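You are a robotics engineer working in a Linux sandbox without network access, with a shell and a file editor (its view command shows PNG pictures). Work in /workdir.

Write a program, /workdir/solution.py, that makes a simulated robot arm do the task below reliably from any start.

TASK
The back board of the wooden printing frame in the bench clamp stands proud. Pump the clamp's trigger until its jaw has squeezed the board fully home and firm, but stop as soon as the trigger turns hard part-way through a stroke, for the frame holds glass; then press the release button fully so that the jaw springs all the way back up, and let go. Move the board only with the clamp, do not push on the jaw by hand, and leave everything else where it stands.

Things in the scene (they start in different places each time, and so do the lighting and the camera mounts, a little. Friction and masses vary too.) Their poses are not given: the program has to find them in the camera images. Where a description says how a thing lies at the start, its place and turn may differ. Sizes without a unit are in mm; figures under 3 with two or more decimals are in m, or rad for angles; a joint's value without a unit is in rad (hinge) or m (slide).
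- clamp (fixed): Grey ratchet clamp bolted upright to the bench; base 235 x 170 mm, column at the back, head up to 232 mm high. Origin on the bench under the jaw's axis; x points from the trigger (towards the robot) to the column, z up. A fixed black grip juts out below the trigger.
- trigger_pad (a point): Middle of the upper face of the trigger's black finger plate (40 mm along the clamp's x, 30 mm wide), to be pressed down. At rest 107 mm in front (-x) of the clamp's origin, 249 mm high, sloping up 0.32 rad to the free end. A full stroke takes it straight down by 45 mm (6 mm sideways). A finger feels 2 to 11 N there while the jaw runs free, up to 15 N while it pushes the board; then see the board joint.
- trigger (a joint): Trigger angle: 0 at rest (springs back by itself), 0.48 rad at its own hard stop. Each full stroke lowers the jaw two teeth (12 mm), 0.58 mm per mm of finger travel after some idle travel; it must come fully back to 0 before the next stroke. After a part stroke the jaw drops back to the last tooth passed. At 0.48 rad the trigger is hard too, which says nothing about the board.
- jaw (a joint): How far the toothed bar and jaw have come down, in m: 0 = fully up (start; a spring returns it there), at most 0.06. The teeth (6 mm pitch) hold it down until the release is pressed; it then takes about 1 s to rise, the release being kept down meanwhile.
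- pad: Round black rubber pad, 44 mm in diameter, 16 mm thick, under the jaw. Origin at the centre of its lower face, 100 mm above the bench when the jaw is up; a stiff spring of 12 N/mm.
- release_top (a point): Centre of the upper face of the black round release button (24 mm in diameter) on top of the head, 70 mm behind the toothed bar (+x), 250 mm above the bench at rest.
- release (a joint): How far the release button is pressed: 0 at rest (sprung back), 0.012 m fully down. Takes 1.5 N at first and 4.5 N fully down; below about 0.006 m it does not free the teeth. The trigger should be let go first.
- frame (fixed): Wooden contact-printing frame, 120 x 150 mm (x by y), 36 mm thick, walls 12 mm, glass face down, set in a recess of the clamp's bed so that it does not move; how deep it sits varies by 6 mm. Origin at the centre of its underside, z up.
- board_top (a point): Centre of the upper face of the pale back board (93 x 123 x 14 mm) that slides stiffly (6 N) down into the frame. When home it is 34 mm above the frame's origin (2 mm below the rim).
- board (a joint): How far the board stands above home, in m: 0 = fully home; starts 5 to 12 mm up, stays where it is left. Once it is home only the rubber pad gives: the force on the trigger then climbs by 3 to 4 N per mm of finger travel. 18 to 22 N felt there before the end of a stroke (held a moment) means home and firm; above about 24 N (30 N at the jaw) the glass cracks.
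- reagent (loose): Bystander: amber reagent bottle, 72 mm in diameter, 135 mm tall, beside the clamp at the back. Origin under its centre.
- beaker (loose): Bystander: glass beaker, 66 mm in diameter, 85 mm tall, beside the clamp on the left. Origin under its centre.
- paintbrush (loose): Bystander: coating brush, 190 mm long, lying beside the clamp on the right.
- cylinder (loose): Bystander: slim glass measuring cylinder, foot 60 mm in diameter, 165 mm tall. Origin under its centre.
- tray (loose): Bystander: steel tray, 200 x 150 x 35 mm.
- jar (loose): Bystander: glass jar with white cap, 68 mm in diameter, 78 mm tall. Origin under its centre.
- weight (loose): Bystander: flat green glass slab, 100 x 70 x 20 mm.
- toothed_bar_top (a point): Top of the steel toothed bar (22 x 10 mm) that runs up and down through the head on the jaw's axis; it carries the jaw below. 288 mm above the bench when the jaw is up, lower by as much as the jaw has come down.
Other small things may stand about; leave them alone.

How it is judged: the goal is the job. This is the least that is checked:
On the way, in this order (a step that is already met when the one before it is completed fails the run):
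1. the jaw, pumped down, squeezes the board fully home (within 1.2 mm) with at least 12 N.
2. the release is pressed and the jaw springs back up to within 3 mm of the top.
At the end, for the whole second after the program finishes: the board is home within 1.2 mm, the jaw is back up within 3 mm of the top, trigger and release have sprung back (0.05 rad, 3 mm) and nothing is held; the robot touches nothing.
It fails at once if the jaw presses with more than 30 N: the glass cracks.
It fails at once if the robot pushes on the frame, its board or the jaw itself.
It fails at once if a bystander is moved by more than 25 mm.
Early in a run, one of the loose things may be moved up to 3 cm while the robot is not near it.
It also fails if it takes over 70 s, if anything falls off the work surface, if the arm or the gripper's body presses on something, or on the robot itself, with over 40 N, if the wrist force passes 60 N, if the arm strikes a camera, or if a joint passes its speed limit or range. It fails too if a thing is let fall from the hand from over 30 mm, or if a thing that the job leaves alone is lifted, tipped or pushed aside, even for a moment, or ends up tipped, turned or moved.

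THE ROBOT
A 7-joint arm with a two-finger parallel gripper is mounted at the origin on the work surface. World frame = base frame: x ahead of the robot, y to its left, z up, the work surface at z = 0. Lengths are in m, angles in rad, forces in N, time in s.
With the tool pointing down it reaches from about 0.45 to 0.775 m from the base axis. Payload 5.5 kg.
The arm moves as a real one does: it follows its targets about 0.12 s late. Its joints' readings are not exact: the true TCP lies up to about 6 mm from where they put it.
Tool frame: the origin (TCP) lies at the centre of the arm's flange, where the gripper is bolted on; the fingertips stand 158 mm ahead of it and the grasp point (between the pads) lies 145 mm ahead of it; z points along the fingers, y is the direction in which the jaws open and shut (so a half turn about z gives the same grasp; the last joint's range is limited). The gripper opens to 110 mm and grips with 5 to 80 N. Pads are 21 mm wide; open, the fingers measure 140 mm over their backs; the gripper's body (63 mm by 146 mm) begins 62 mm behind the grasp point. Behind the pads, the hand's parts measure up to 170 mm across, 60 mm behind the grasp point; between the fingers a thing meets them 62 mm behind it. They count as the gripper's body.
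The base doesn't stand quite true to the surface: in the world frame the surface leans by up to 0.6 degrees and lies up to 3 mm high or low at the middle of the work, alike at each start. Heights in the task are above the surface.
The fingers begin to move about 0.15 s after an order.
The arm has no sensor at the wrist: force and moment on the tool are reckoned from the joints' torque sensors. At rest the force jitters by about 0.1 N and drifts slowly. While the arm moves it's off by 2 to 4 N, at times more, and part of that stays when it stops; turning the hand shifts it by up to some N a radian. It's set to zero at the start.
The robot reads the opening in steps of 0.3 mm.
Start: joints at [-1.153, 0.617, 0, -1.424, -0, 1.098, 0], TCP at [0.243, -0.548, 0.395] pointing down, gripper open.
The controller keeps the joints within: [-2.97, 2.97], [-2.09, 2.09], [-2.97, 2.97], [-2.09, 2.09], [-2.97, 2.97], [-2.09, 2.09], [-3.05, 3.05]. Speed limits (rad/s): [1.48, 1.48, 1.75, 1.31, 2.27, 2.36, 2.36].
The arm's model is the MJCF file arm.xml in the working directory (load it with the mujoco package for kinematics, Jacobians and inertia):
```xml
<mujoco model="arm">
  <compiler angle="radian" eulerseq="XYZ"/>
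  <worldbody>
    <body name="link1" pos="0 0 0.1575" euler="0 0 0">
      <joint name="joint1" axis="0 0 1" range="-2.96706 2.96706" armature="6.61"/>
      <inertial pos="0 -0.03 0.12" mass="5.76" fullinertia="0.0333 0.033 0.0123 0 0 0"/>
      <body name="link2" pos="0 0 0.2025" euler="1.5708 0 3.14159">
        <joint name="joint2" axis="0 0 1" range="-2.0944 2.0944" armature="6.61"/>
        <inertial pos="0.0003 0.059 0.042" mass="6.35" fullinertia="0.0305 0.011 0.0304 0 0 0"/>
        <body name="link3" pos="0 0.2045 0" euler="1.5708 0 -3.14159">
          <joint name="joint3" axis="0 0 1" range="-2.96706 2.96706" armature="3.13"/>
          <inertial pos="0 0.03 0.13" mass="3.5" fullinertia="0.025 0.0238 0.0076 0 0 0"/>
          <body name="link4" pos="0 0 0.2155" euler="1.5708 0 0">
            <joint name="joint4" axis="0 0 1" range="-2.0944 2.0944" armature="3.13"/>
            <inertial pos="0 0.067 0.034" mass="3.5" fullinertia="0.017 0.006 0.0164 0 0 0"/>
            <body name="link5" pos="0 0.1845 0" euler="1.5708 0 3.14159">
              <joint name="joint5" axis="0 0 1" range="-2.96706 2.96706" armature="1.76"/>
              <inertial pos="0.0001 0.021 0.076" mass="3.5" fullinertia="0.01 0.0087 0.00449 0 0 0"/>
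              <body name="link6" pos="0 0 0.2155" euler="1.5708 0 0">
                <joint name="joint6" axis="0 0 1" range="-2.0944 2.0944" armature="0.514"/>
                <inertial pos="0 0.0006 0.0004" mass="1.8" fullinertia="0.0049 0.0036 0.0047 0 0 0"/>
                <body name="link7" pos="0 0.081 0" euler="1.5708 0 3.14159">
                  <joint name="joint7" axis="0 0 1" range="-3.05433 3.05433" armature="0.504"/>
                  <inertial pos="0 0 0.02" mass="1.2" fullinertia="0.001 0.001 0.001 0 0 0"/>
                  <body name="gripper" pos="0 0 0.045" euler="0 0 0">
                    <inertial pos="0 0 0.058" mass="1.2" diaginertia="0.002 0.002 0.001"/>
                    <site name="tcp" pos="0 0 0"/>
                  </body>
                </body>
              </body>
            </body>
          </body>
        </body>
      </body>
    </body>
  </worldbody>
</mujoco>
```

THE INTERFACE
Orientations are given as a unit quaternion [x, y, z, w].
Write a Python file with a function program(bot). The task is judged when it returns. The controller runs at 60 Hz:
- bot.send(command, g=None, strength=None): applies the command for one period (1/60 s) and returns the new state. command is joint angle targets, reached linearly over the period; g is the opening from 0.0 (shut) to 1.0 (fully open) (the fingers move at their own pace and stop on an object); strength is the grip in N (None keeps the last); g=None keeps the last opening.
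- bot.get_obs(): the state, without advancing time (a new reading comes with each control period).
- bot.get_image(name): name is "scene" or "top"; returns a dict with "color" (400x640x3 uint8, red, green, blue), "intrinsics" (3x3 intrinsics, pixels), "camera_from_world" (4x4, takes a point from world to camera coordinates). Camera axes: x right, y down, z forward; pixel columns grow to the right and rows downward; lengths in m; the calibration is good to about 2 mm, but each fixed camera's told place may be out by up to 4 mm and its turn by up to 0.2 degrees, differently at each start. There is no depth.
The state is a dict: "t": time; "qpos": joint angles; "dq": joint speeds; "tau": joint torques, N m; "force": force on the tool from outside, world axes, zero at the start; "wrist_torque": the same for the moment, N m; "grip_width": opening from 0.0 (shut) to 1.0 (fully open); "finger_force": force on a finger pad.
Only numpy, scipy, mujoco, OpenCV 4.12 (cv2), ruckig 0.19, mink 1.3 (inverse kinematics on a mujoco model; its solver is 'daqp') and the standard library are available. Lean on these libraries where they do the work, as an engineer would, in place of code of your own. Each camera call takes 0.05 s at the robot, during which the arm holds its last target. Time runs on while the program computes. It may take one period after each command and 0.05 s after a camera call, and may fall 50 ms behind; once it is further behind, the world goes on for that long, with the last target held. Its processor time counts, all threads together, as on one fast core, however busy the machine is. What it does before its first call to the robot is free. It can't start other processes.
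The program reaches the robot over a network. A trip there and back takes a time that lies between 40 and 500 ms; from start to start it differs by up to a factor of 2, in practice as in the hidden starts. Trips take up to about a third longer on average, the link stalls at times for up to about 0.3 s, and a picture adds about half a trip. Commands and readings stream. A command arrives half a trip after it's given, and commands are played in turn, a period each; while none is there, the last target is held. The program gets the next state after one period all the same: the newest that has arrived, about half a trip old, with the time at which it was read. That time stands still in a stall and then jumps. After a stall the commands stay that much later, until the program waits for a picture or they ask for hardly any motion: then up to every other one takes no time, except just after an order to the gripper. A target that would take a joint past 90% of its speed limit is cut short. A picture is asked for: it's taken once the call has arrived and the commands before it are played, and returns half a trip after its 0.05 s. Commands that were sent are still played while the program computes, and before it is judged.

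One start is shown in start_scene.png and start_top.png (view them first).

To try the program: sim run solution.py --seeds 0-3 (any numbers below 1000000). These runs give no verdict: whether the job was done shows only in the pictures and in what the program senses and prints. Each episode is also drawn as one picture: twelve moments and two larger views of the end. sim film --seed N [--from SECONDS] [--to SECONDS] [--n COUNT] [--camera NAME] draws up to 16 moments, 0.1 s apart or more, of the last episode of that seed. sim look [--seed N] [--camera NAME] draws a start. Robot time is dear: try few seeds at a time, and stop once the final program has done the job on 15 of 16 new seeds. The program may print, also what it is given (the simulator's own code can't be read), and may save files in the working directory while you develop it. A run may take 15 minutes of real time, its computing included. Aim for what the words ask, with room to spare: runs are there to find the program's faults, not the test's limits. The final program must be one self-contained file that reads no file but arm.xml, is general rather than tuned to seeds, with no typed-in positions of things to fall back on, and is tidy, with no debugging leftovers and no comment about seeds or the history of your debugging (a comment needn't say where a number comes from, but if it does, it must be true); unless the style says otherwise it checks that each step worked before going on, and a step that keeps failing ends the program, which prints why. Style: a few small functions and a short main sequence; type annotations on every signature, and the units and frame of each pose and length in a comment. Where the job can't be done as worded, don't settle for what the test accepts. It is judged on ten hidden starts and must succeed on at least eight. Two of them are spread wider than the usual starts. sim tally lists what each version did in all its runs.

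View /workdir/start_scene.png

View /workdir/start_top.png

```bash
cd /workdir; ls -la; sim --help; sim run --help; sim look --help; sim film --help; nproc; python -V
```

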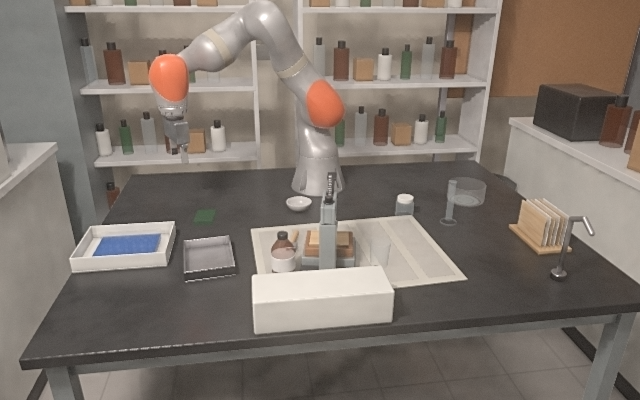

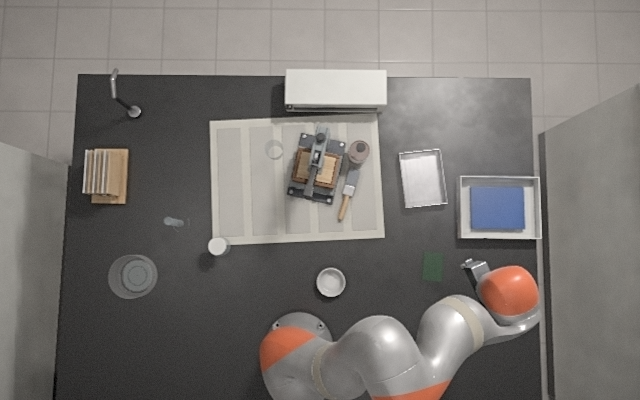

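```text
total 652
drwxr-xr-x  3 agent agent   4096 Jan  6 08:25 .
drwxr-xr-x 23 root  root    4096 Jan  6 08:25 ..
-rw-r--r--  1 agent agent   2236 Jan  1  1970 arm.xml
drwxr-xr-x  2 agent agent   4096 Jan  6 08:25 pics
-rw-r--r--  1 agent agent 324541 Jan  1  1970 start_scene.png
-rw-r--r--  1 agent agent 320998 Jan  1  1970 start_top.png
usage: sim [-h] {run,look,film,tally} ...

positional arguments:
  {run,look,film,tally}

options:
  -h, --help            show this help message and exit
usage: sim run [-h] [--seeds SEEDS] [--film] program

positional arguments:
  program

options:
  -h, --help     show this help message and exit
  --seeds SEEDS
  --film
usage: sim look [-h] [--seed SEED] [--camera CAMERA]

options:
  -h, --help       show this help message and exit
  --seed SEED
  --camera CAMERA
usage: sim film [-h] [--seed SEED] [--from START] [--to STOP] [--n N]
                [--camera CAMERA]

options:
  -h, --help       show this help message and exit
  --seed SEED
  --from START
  --to STOP
  --n N
  --camera CAMERA
4
Python 3.13.15
```

```bash
cd /workdir; mkdir -p data; cat > grab.py <<'E'
import pickle, time, numpy as np, os
def program(bot):
    o=bot.get_obs()
    d={n:bot.get_image(n) for n in ("scene","top")}
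    d["top2"]=bot.get_image("top")
    k=len(os.listdir("data"))
    pickle.dump(d,open(f"data/{k}_{int(abs(d['top']['camera_from_world'][0,3])*1e6)}.pkl","wb"))
    print(o, bot.get_obs()["t"])
    for n in ("scene","top"):
        print(d[n]["intrinsics"], np.linalg.inv(d[n]["camera_from_world"]).round(3))
E
time sim run grab.py --seeds 0-3; ls data pics; sim look --seed 5 --camera top
```

```text
seed 0: ran (1.92 s)
  peaks (forces smoothed over 0.04 s; joint_speed as a share of its limit): {'wrist_N': 0.03, 'joint_speed': 0.0}
  printed:
    {'t': 0.0, 'qpos': array([-1.15300286e+00,  6.17298665e-01,  5.21943456e-06, -1.42439850e+00,
           -1.08682365e-07,  1.09829282e+00,  5.03960766e-06]), 'dq': array([-0.00096827, -0.00041011, -0.00066427, -0.00050879,  0.00073335,
            0.00101774,  0.00017761]), 'tau': array([ 5.57503933e-01, -6.01963010e+01, -2.19392411e-01,  2.46317685e+01,
           -6.07996366e-01,  2.30496788e-02,  5.36982064e-03]), 'force': array([0., 0., 0.]), 'wrist_torque': array([-0.00257935, -0.00166842, -0.00387976]), 'finger_force': 0.0, 'grip_width': 1.000180995475113} 0.5667
    [[481.62566792   0.         324.33923441]
     [  0.         481.62566792 196.75759185]
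     [  0.           0.           1.        ]] [[ 1.750e-01  3.970e-01 -9.010e-01  1.967e+00]
     [ 9.850e-01 -7.000e-02  1.600e-01 -2.920e-01]
     [ 1.000e-03 -9.150e-01 -4.040e-01  8.170e-01]
     [ 0.000e+00  0.000e+00  0.000e+00  1.000e+00]]
    [[501.78944381   0.         311.06316808]
     [  0.         501.78944381 192.28187216]
     [  0.           0.           1.        ]] [[-0.006 -0.992  0.126  0.34 ]
     [-1.     0.005 -0.004 -0.046]
     [ 0.004 -0.126 -0.992  1.791]
     [ 0.     0.     0.     1.   ]]
seed 1: ran (1.93 s)
  peaks (forces smoothed over 0.04 s; joint_speed as a share of its limit): {'wrist_N': 0.03, 'joint_speed': 0.0}
  printed:
    {'t': 0.0, 'qpos': array([-1.15299958e+00,  6.17301669e-01,  6.47428096e-07, -1.42440177e+00,
            8.17422583e-07,  1.09830149e+00, -1.44037003e-06]), 'dq': array([-8.21625094e-04, -3.76849926e-05,  1.24898217e-03,  3.58746667e-04,
            8.59233475e-04,  2.56538947e-04,  4.64908642e-04]), 'tau': array([ 5.58286396e-01, -6.01904788e+01, -2.16593437e-01,  2.46386993e+01,
           -6.02809968e-01,  2.52858354e-02,  5.27865967e-03]), 'force': array([0., 0., 0.]), 'wrist_torque': array([ 0.00382858, -0.00875963,  0.00259162]), 'finger_force': 0.0, 'grip_width': 1.000180995475113} 0.5833
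    [[481.62566792   0.         324.33923441]
     [  0.         481.62566792 196.75759185]
     [  0.           0.           1.        ]] [[ 0.193  0.38  -0.905  1.969]
     [ 0.981 -0.071  0.18  -0.314]
     [ 0.004 -0.922 -0.386  0.781]
     [ 0.     0.     0.     1.   ]]
    [[501.78944381   0.         311.06316808]
     [  0.         501.78944381 192.28187216]
     [  0.           0.           1.        ]] [[-2.000e-02 -9.910e-01  1.320e-01  3.250e-01]
     [-1.000e+00  2.000e-02 -2.000e-03 -3.600e-02]
     [-1.000e-03 -1.320e-01 -9.910e-01  1.814e+00]
     [ 0.000e+00  0.000e+00  0.000e+00  1.000e+00]]
seed 2: ran (2.09 s)
  peaks (forces smoothed over 0.04 s; joint_speed as a share of its limit): {'wrist_N': 0.03, 'joint_speed': 0.0}
  printed:
    {'t': 0.0, 'qpos': array([-1.15299517e+00,  6.17301781e-01,  2.75595603e-06, -1.42439881e+00,
           -2.74938731e-06,  1.09830412e+00,  7.44480865e-07]), 'dq': array([ 0.00065968,  0.00036243,  0.00076722, -0.00123988,  0.00073544,
           -0.00025515,  0.00015492]), 'tau': array([ 5.57398897e-01, -6.01958230e+01, -2.25295269e-01,  2.46317050e+01,
           -6.06401295e-01,  2.34448274e-02, -9.27876489e-04]), 'force': array([0., 0., 0.]), 'wrist_torque': array([ 0.00096422,  0.00503038, -0.00273973]), 'finger_force': 0.0, 'grip_width': 1.000180995475113} 0.725
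    [[481.62566792   0.         324.33923441]
     [  0.         481.62566792 196.75759185]
     [  0.           0.           1.        ]] [[ 0.172  0.39  -0.905  1.987]
     [ 0.985 -0.093  0.147 -0.287]
     [-0.027 -0.916 -0.4    0.805]
     [ 0.     0.     0.     1.   ]]
    [[501.78944381   0.         311.06316808]
     [  0.         501.78944381 192.28187216]
     [  0.           0.           1.        ]] [[ 0.015 -0.992  0.129  0.334]
     [-1.    -0.018 -0.02  -0.018]
     [ 0.022 -0.129 -0.991  1.817]
     [ 0.     0.     0.     1.   ]]
seed 3: ran (2.14 s)
  peaks (forces smoothed over 0.04 s; joint_speed as a share of its limit): {'wrist_N': 0.03, 'joint_speed': 0.0}
  printed:
    {'t': 0.0, 'qpos': array([-1.15299835e+00,  6.17301191e-01, -5.18480595e-07, -1.42439918e+00,
            5.22978798e-06,  1.09829976e+00,  1.77825058e-06]), 'dq': array([ 1.36221006e-04,  5.60345816e-04, -3.16546681e-05, -1.00638991e-03,
            2.49592823e-04, -1.11482636e-03,  2.41462293e-05]), 'tau': array([ 5.63310011e-01, -6.01933367e+01, -2.22255530e-01,  2.46263878e+01,
           -6.06552663e-01,  2.68242145e-02,  6.49379070e-03]), 'force': array([0., 0., 0.]), 'wrist_torque': array([-0.00254809, -0.0035423 , -0.0054168 ]), 'finger_force': 0.0, 'grip_width': 1.000180995475113} 0.7667
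    [[481.62566792   0.         324.33923441]
     [  0.         481.62566792 196.75759185]
     [  0.           0.           1.        ]] [[ 0.176  0.394 -0.902  1.986]
     [ 0.984 -0.08   0.157 -0.303]
     [-0.01  -0.916 -0.402  0.806]
     [ 0.     0.     0.     1.   ]]
    [[501.78944381   0.         311.06316808]
     [  0.         501.78944381 192.28187216]
     [  0.           0.           1.        ]] [[ 0.023 -0.994  0.108  0.348]
     [-1.    -0.023  0.005 -0.035]
     [-0.002 -0.108 -0.994  1.818]
     [ 0.     0.     0.     1.   ]]
4 run
data:
0_28012.pkl
1_50264.pkl
2_39027.pkl
3_63813.pkl

pics:
picture: /workdir/pics/look_1.png

real	0m5.347s
user	0m0.020s
sys	0m0.004s
```

```bash
cd /workdir; cat > crop.py <<'E'
import pickle,glob,cv2,numpy as np,sys
rows=[]
for n in ("top","scene"):
  r=[]
  for f in sorted(glob.glob("data/*.pkl"))[:4]:
    d=pickle.load(open(f,"rb"))[n]
    p=d["intrinsics"]@(d["camera_from_world"]@[.66,-.03,.14,1])[:3];u,v=(p[:2]/p[2]).astype(int)
    r.append(cv2.resize(d["color"][v-65:v+65,u-60:u+60,::-1],None,fx=4,fy=4,interpolation=cv2.INTER_CUBIC))
  rows.append(np.hstack(r))
cv2.imwrite("c.png",np.vstack(rows))
E
python crop.py; ls run* pics; python -c "
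import cv2;print(cv2.imread('pics/look_1.png').shape)"
```

View /workdir/c.png

View /workdir/pics/look_1.png

```text
pics:
look_1.png
(400, 640, 3)
ls: cannot access 'run*': No such file or directory
```

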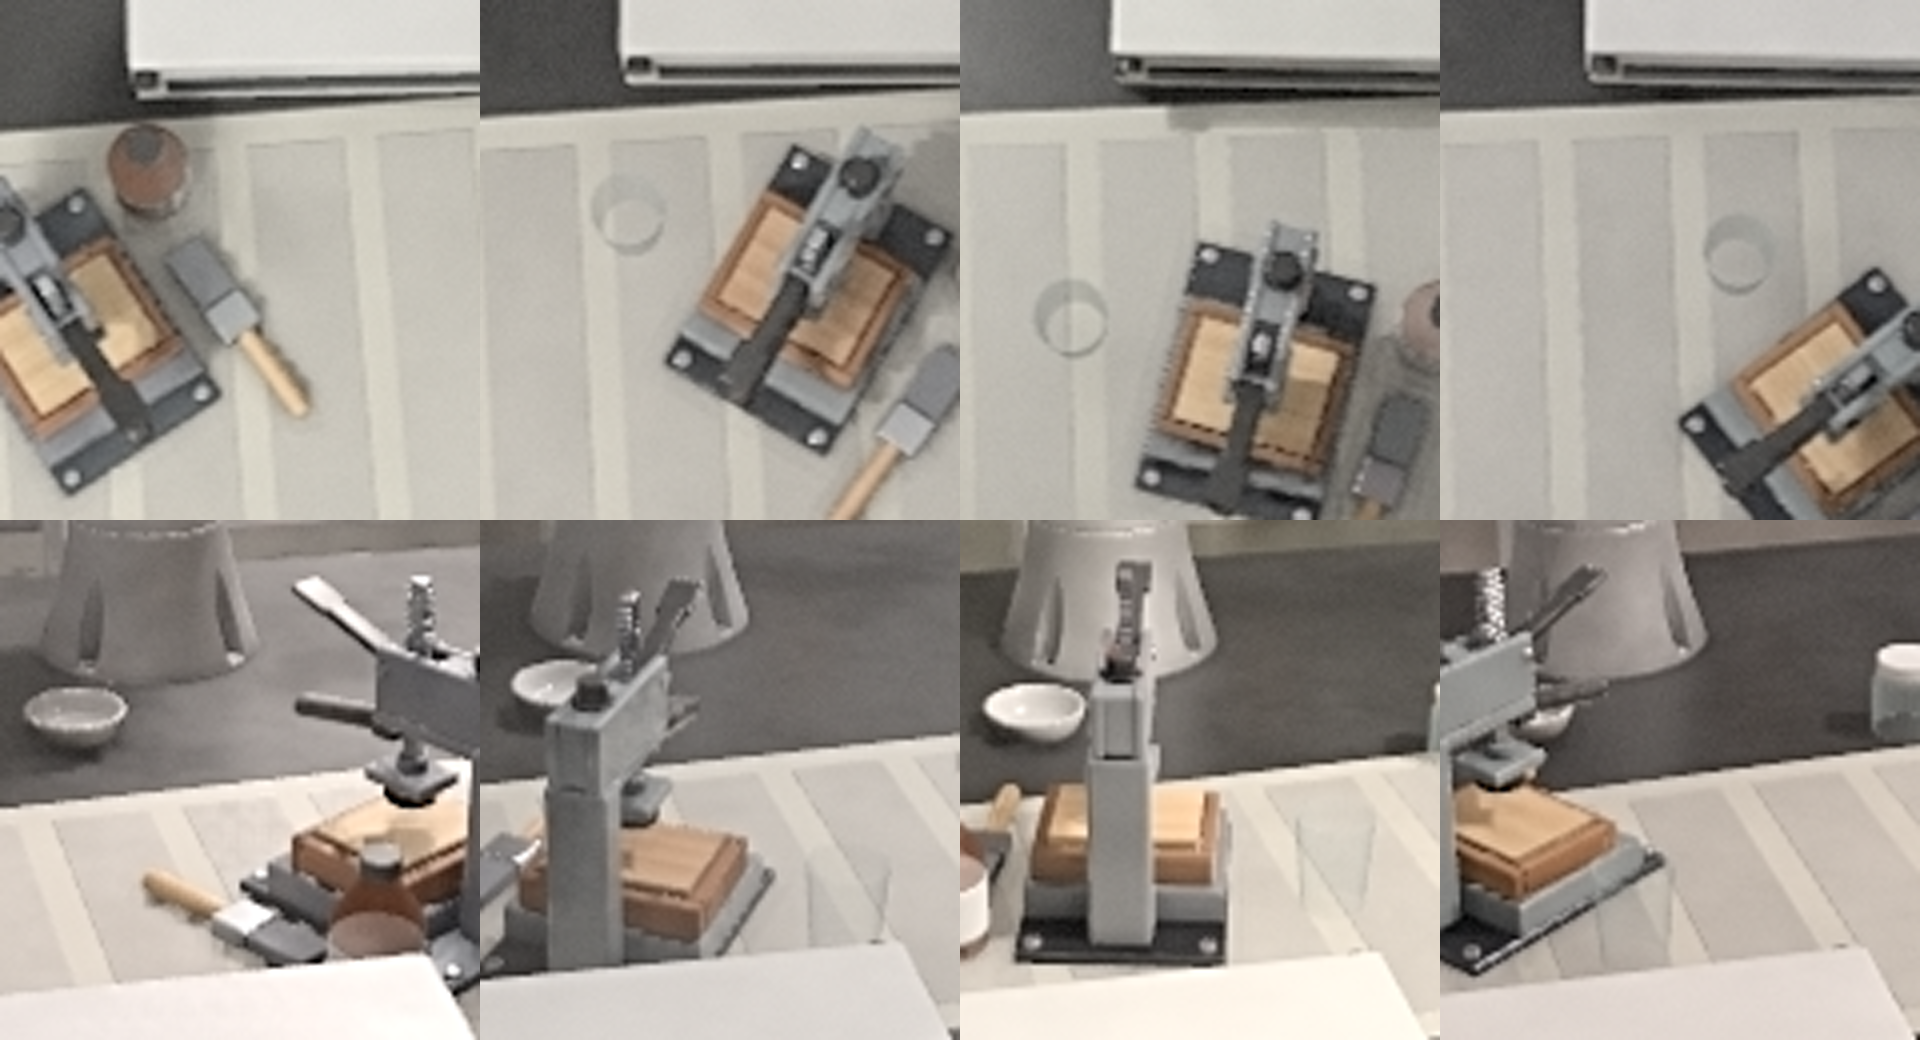

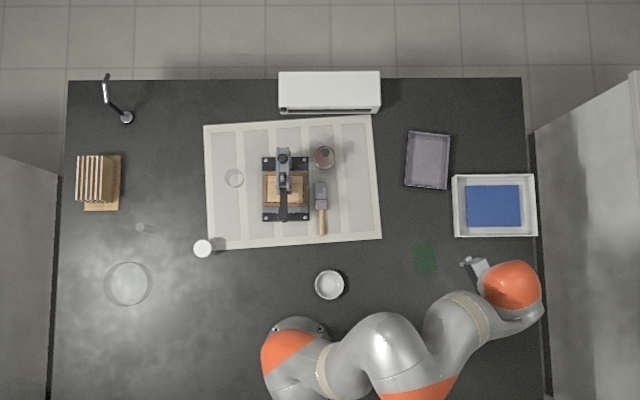

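```bash
cd /workdir; cat > geo.py <<'E'
import pickle,glob,cv2,numpy as np
D=[pickle.load(open(f,"rb")) for f in sorted(glob.glob("data/*.pkl"))[:4]]
def back(d,uv,z):
    T=np.linalg.inv(d["camera_from_world"]);r=T[:3,:3]@np.linalg.solve(d["intrinsics"],[*uv,1]);return T[:3,3]+r*(z-T[2,3])/r[2]
def px(d,k,X,Y):
    p=d["intrinsics"]@(d["camera_from_world"]@[.66,-.03,.14,1])[:3];u,v=(p[:2]/p[2]).astype(int)
    return u-60+(X-480*k+.5)/4-.5, v-65+(Y+.5)/4-.5
# FL, FR, BR, button
C=[[(71,478),(201,393),(76,205),(6,220)],[(682,358),(818,437),(933,237),(858,175)],[(1152,476),(1302,514),(1359,293),(1283,269)],[(1694,424),None,None,(1917,328)]]
rows=[];rs=[]
for k,d in enumerate(D[:3]):
    t=d["top"];P=[back(t,px(t,k,*c),z) for c,z in zip(C[k],(.014,.014,.014,.25))]
    ex=P[2]-P[1];ey=P[0]-P[1];print(np.linalg.norm(ex),np.linalg.norm(ey))
    yaw=np.arctan2(ex[1],ex[0]);R=np.array([[np.cos(yaw),-np.sin(yaw),0],[np.sin(yaw),np.cos(yaw),0],[0,0,1]])
    o=P[3]-R@[.07,0,.25];print(o,yaw,[(R.T@(p-o)).round(4) for p in P])
    r=[]
    for z in (.012,.065,.235):
        g=np.mgrid[.16:-.16:640j,.12:-.12:480j];W=np.stack([g[0],g[1],0*g[0]+z],-1)@R.T+o
        p=(W@t["camera_from_world"][:3,:3].T+t["camera_from_world"][:3,3])@t["intrinsics"].T;p=(p[...,:2]/p[...,2:]).astype(np.float32)
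        im=cv2.remap((t["color"]/2+d["top2"]["color"]/2).astype(np.uint8)[...,::-1].copy(),p[...,0],p[...,1],cv2.INTER_CUBIC)
        for a in range(0,640,40):
            for b in range(0,480,40): cv2.circle(im,(b,a),3 if (a,b)==(320,240) else 1,(0,0,255),-1)
        r.append(im)
    rows.append(np.hstack(r))
cv2.imwrite("c.png",np.vstack(rows[1:]))
r=[]
for k,(u,v) in ((0,(0,0)),(3,(0,0))):
    d=D[k]["scene"];p=d["intrinsics"]@(d["camera_from_world"]@[.66,[.1,0,0,-.14][k],.14,1])[:3];u,v=(p[:2]/p[2]).astype(int)
    r.append(cv2.resize(d["color"][v-65:v+65,u-60:u+60,::-1],None,fx=7,fy=7,interpolation=cv2.INTER_CUBIC))
cv2.imwrite("c2.png",np.hstack(r))
E
python geo.py
```

View /workdir/c.png

View /workdir/c2.png

```text
0.20852388203826006 0.1398963198517689
[0.61773737 0.12097467 0.        ] 0.5651690783785335 [array([-0.1014,  0.0752,  0.014 ]), array([-0.1016, -0.0647,  0.014 ]), array([ 0.107 , -0.0647,  0.014 ]), array([ 0.07, -0.  ,  0.25])]
0.2093160554437748 0.1406338430455185
[ 0.64818007 -0.10011329  0.        ] -0.5284154843420761 [array([-0.0986,  0.0705,  0.014 ]), array([-0.0995, -0.0701,  0.014 ]), array([ 0.1098, -0.0701,  0.014 ]), array([0.07, 0.  , 0.25])]
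0.20806785080391596 0.13926928534288274
[ 0.56700987 -0.07616465  0.        ] -0.2343450391401746 [array([-0.0991,  0.0685,  0.014 ]), array([-0.0979, -0.0708,  0.014 ]), array([ 0.1102, -0.0708,  0.014 ]), array([0.07, 0.  , 0.25])]
```

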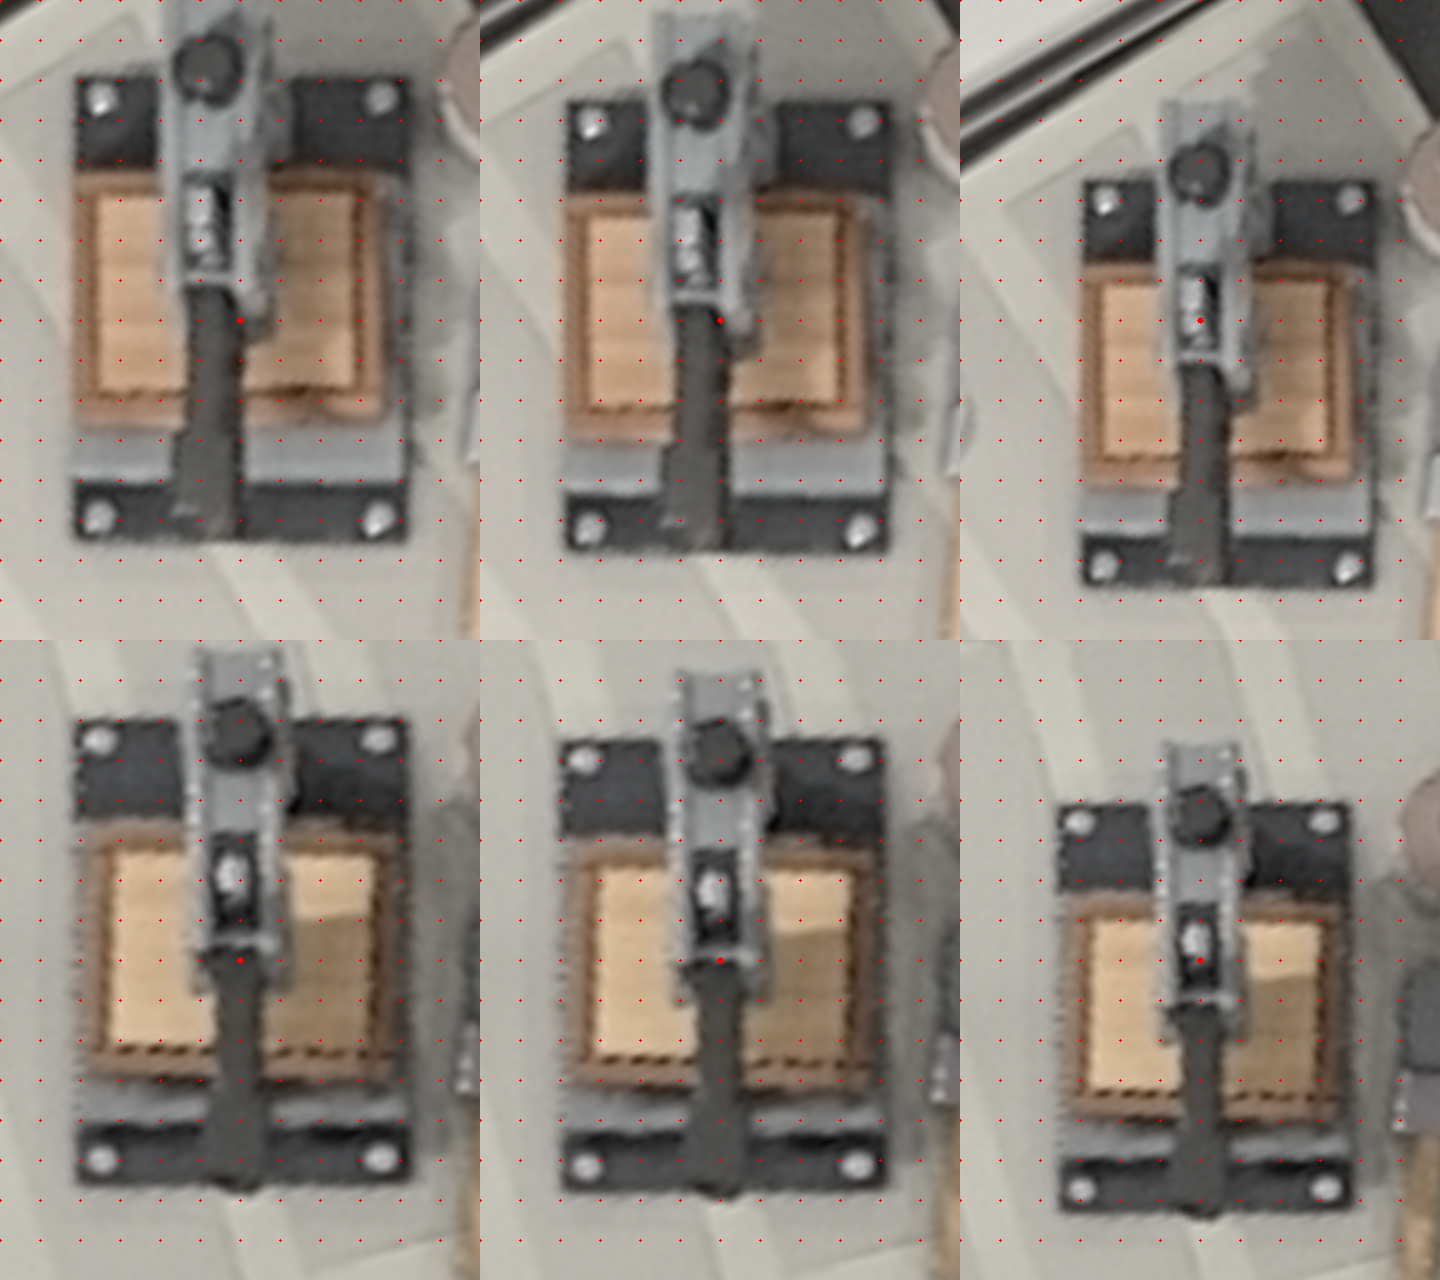

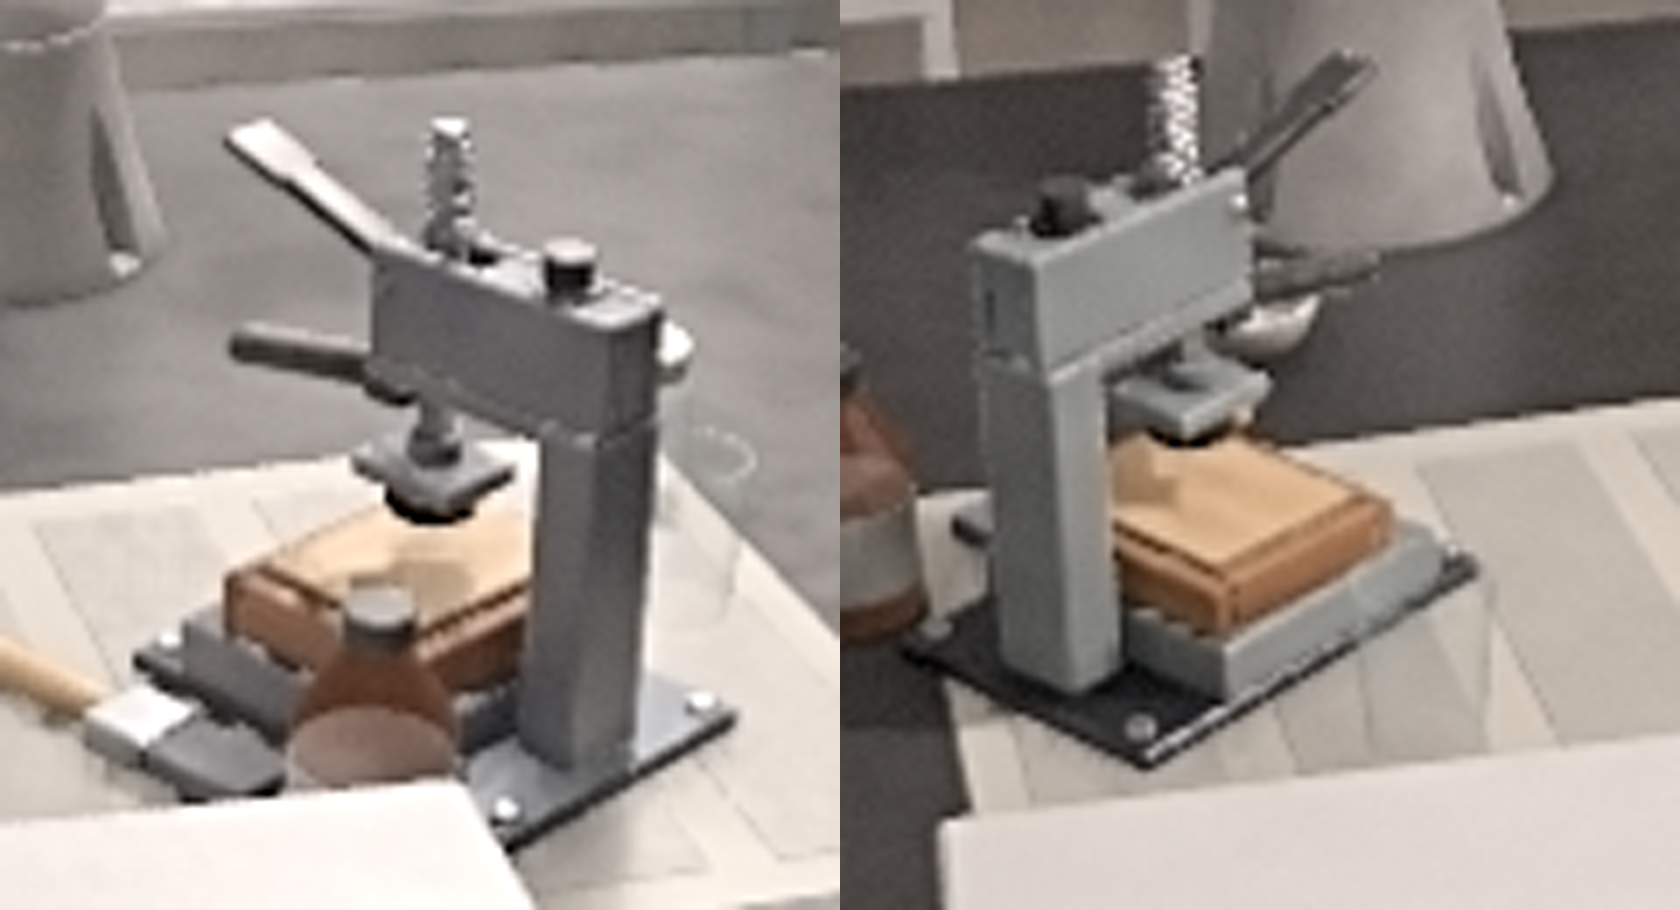

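```bash
cd /workdir; cat > vis.py <<'E'
import cv2
import numpy as np
from scipy.optimize import least_squares
from scipy.spatial.transform import Rotation

# ---------------------------------------------------------------- finding the clamp

def box(x0: float, x1: float, half_y: float, z0: float, z1: float, rise: float = 0.0) -> np.ndarray:
    """Corners (m, clamp frame) of a box given in mm; its x0 end is lifted by `rise`."""
    return np.array([(x, y, z + dz) for x, dz in ((x0, rise), (x1, 0.0))
                     for y in (-half_y, half_y) for z in (z0, z1)]) / 1000


def disc(x: float, y: float, radius: float, z0: float, z1: float) -> np.ndarray:
    """Rim points (m, clamp frame) of an upright cylinder given in mm."""
    return np.array([(x + radius * np.cos(a), y + radius * np.sin(a), z)
                     for a in np.arange(12) * np.pi / 6 for z in (z0, z1)]) / 1000


# The clamp as convex parts with their rough colours (RGB), lowest first.
DARK, GREY, STEEL = (65, 65, 68), (140, 144, 146), (175, 175, 175)
PARTS = [
    (box(-124, 135, 97, 0, 0), (175, 173, 165)),                  # bench round the base
    (box(-112, 123, 85, 0, 10), DARK),                            # base
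    *[(disc(x, y, 7, 10, 15), STEEL) for x in (-99, 110) for y in (-70, 70)],  # bolts
    (box(-78, 66, 82, 10, 36), GREY),                             # bed
    (box(-60, 60, 75, 36, 64), (150, 108, 80)),                   # frame
    (box(-46, 46, 61, 69, 70), (205, 170, 130)),                  # board
    (box(-28, 28, 32, 116, 126), GREY),                           # jaw
    (box(66, 110, 23, 10, 170), GREY),                            # column
    (box(-120, -25, 10, 170, 185, -10), DARK),                    # grip
    (box(-25, 110, 20, 170, 232), GREY),                          # head
    (box(-14, 28, 11, 232, 232), DARK),                           # slot for the bar
    (box(-88, -25, 11, 214, 222, 21), DARK),                      # trigger
    (box(-126, -88, 15, 237, 243, 12), DARK),                     # finger plate
    (disc(70, 0, 13, 232, 250), DARK),                            # release button
    (box(-8, 11, 5, 232, 288), GREY),                             # toothed bar
]
VIEW = 128   # side of the picture window in which the clamp is matched, pixels
FINE = 4     # oversampling of the drawn model


def to_world(pose: np.ndarray, points: np.ndarray) -> np.ndarray:
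    """Clamp-frame points (m) in the world; `pose` is the clamp's world x, y (m) and yaw (rad)."""
    c, s = np.cos(pose[2]), np.sin(pose[2])
    return points @ np.array([[c, s, 0], [-s, c, 0], [0, 0, 1]]) + [pose[0], pose[1], 0]


def project(shot: dict, points: np.ndarray) -> np.ndarray:
    """Pixel positions of world points (m)."""
    view = shot["intrinsics"] @ shot["camera_from_world"][:3]
    pixels = points @ view[:, :3].T + view[:, 3]
    return pixels[..., :2] / pixels[..., 2:]


def unproject(shot: dict, pixel: np.ndarray, height: float) -> np.ndarray:
    """World x, y (m) of the point seen at `pixel`, given its height (m)."""
    camera = np.linalg.inv(shot["camera_from_world"])
    ray = camera[:3, :3] @ np.linalg.solve(shot["intrinsics"], [*pixel, 1.0])
    return (camera[:3, 3] + ray * (height - camera[2, 3]) / ray[2])[:2]


def draw_parts(shot: dict, pose: np.ndarray, corner: np.ndarray, scale: int) -> np.ndarray:
    """The window at pixel `corner`, enlarged by `scale`, as part numbers (from 1; 0 is no part)."""
    labels = np.zeros((VIEW * scale, VIEW * scale), np.uint8)
    for number, (points, _) in enumerate(PARTS, 1):
        pixels = (project(shot, to_world(pose, points)) - corner + 0.5) * scale - 0.5
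        cv2.fillConvexPoly(labels, cv2.convexHull(np.int32(np.round(pixels * 16))), number, shift=4)
    return labels


def window(shot: dict, pose: np.ndarray) -> tuple[np.ndarray, np.ndarray]:
    """Corner pixel and content of the picture window round the clamp at `pose`."""
    corner = np.round(project(shot, to_world(pose, np.array([0, 0, 0.1])))) - VIEW // 2
    centre = tuple(corner + (VIEW - 1) / 2)
    return corner, cv2.getRectSubPix(shot["color"], (VIEW, VIEW), centre).astype(np.float32)


def search_clamp(shot: dict) -> tuple[np.ndarray, float]:
    """Rough clamp pose and its match (-1 to 1), tried at every wood-coloured patch within reach."""
    hsv = cv2.cvtColor(cv2.blur(shot["color"], (3, 3)), cv2.COLOR_RGB2HSV)
    wood = cv2.inRange(hsv, (5, 50, 60), (28, 170, 255))
    share = cv2.GaussianBlur(wood.astype(np.float32) / 255, (0, 0), 12)
    peaks = np.argwhere((share == cv2.dilate(share, np.ones((21, 21)))) & (share > 0.1))
    colours = np.float32([(0, 0, 0)] + [colour for _, colour in PARTS])
    best, best_score = np.zeros(3), -1.0
    for row, column in peaks:
        place = unproject(shot, np.array([column, row]), 0.065)
        if not (0.35 < np.hypot(*place) < 0.95 and place[0] > 0.25):
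            continue
        for yaw in np.arange(-1.6, 1.61, 0.1):
            pose = np.array([*place, yaw])
            corner, seen = window(shot, pose)
            labels = draw_parts(shot, pose, corner, 1)[14:-14, 14:-14]
            scores = cv2.matchTemplate(seen, colours[labels], cv2.TM_CCOEFF_NORMED, mask=np.uint8(labels > 0))
            _, score, _, at = cv2.minMaxLoc(np.nan_to_num(scores, posinf=0.0))
            if score > best_score:
                pixel = np.array([column, row]) + at - 14
                best, best_score = np.array([*unproject(shot, pixel, 0.065), yaw]), score
    return best, best_score


def refine_clamp(shot: dict, pose: np.ndarray) -> np.ndarray:
    """Fit the drawn model, each part in the colour seen there, to the picture."""
    corner, seen = window(shot, pose)
    coarse = draw_parts(shot, pose, corner, 1)
    colours = np.zeros((256, 1, 3), np.uint8)
    for number, (_, colour) in enumerate(PARTS, 1):
        colours[number] = np.median(seen[coarse == number], axis=0) if np.sum(coarse == number) > 30 else colour
    colours[0] = colours[1]
    seen = cv2.GaussianBlur(seen, (0, 0), 0.8)

    def misfit(trial: np.ndarray) -> np.ndarray:
        drawn = cv2.LUT(cv2.cvtColor(draw_parts(shot, trial, corner, FINE), cv2.COLOR_GRAY2RGB), colours)
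        drawn = cv2.resize(drawn, (VIEW, VIEW), interpolation=cv2.INTER_AREA).astype(np.float32)
        return (cv2.GaussianBlur(drawn, (0, 0), 1.0) - seen)[coarse > 0].ravel().astype(float)

    steps = np.array([0.0015, 0.0015, 0.015])  # m, m, rad

    def slopes(trial: np.ndarray) -> np.ndarray:
        return np.stack([misfit(trial + d) - misfit(trial - d) for d in np.diag(steps)], 1) / (2 * steps)

    return least_squares(misfit, pose, slopes, loss="soft_l1", f_scale=15, x_scale=steps, max_nfev=8).x
E
cat > vtest.py <<'E'
import pickle,glob,time,sys
from vis import *
cv2.setNumThreads(1)
out=[]
for f in sorted(glob.glob("data/*.pkl"))[-int(sys.argv[1]):]:
    s=pickle.load(open(f,"rb"))["top"];t=time.time()
    p0,sc=search_clamp(s);t1=time.time();p1=refine_clamp(s,p0);p=refine_clamp(s,p1)
    print(f,p0.round(4),round(sc,2),p1.round(4),p.round(4),round(t1-t,2),round(time.time()-t1,2))
    c,seen=window(s,p);im=cv2.resize(seen.astype(np.uint8),None,fx=4,fy=4,interpolation=cv2.INTER_CUBIC)[...,::-1].copy()
    L=draw_parts(s,p,c,4);e=(L!=np.roll(L,1,0))|(L!=np.roll(L,1,1));im[e]=im[e]*.4+np.array([0,150,0]);out.append(im[32:-32,32:-32])
while len(out)%4: out.append(out[0]*0)
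cv2.imwrite("c.png",np.vstack([np.hstack(out[i:i+4]) for i in range(0,len(out),4)]))
E
python vtest.py 4
```

View /workdir/c.png

```text
data/0_28012.pkl [0.615  0.1223 0.6   ] 0.69 [0.6151 0.1225 0.5603] [0.6151 0.1225 0.5603] 0.49 0.08
data/1_50264.pkl [ 0.651 -0.099 -0.5  ] 0.64 [ 0.6493 -0.1018 -0.5329] [ 0.649  -0.102  -0.5329] 0.72 0.07
data/2_39027.pkl [ 0.5646 -0.0787 -0.2   ] 0.65 [ 0.5652 -0.0784 -0.2259] [ 0.5652 -0.0784 -0.226 ] 0.48 0.07
data/3_63813.pkl [ 0.5478 -0.1632 -0.9   ] 0.65 [ 0.5463 -0.1646 -0.8891] [ 0.5463 -0.1646 -0.8891] 0.72 0.07
```

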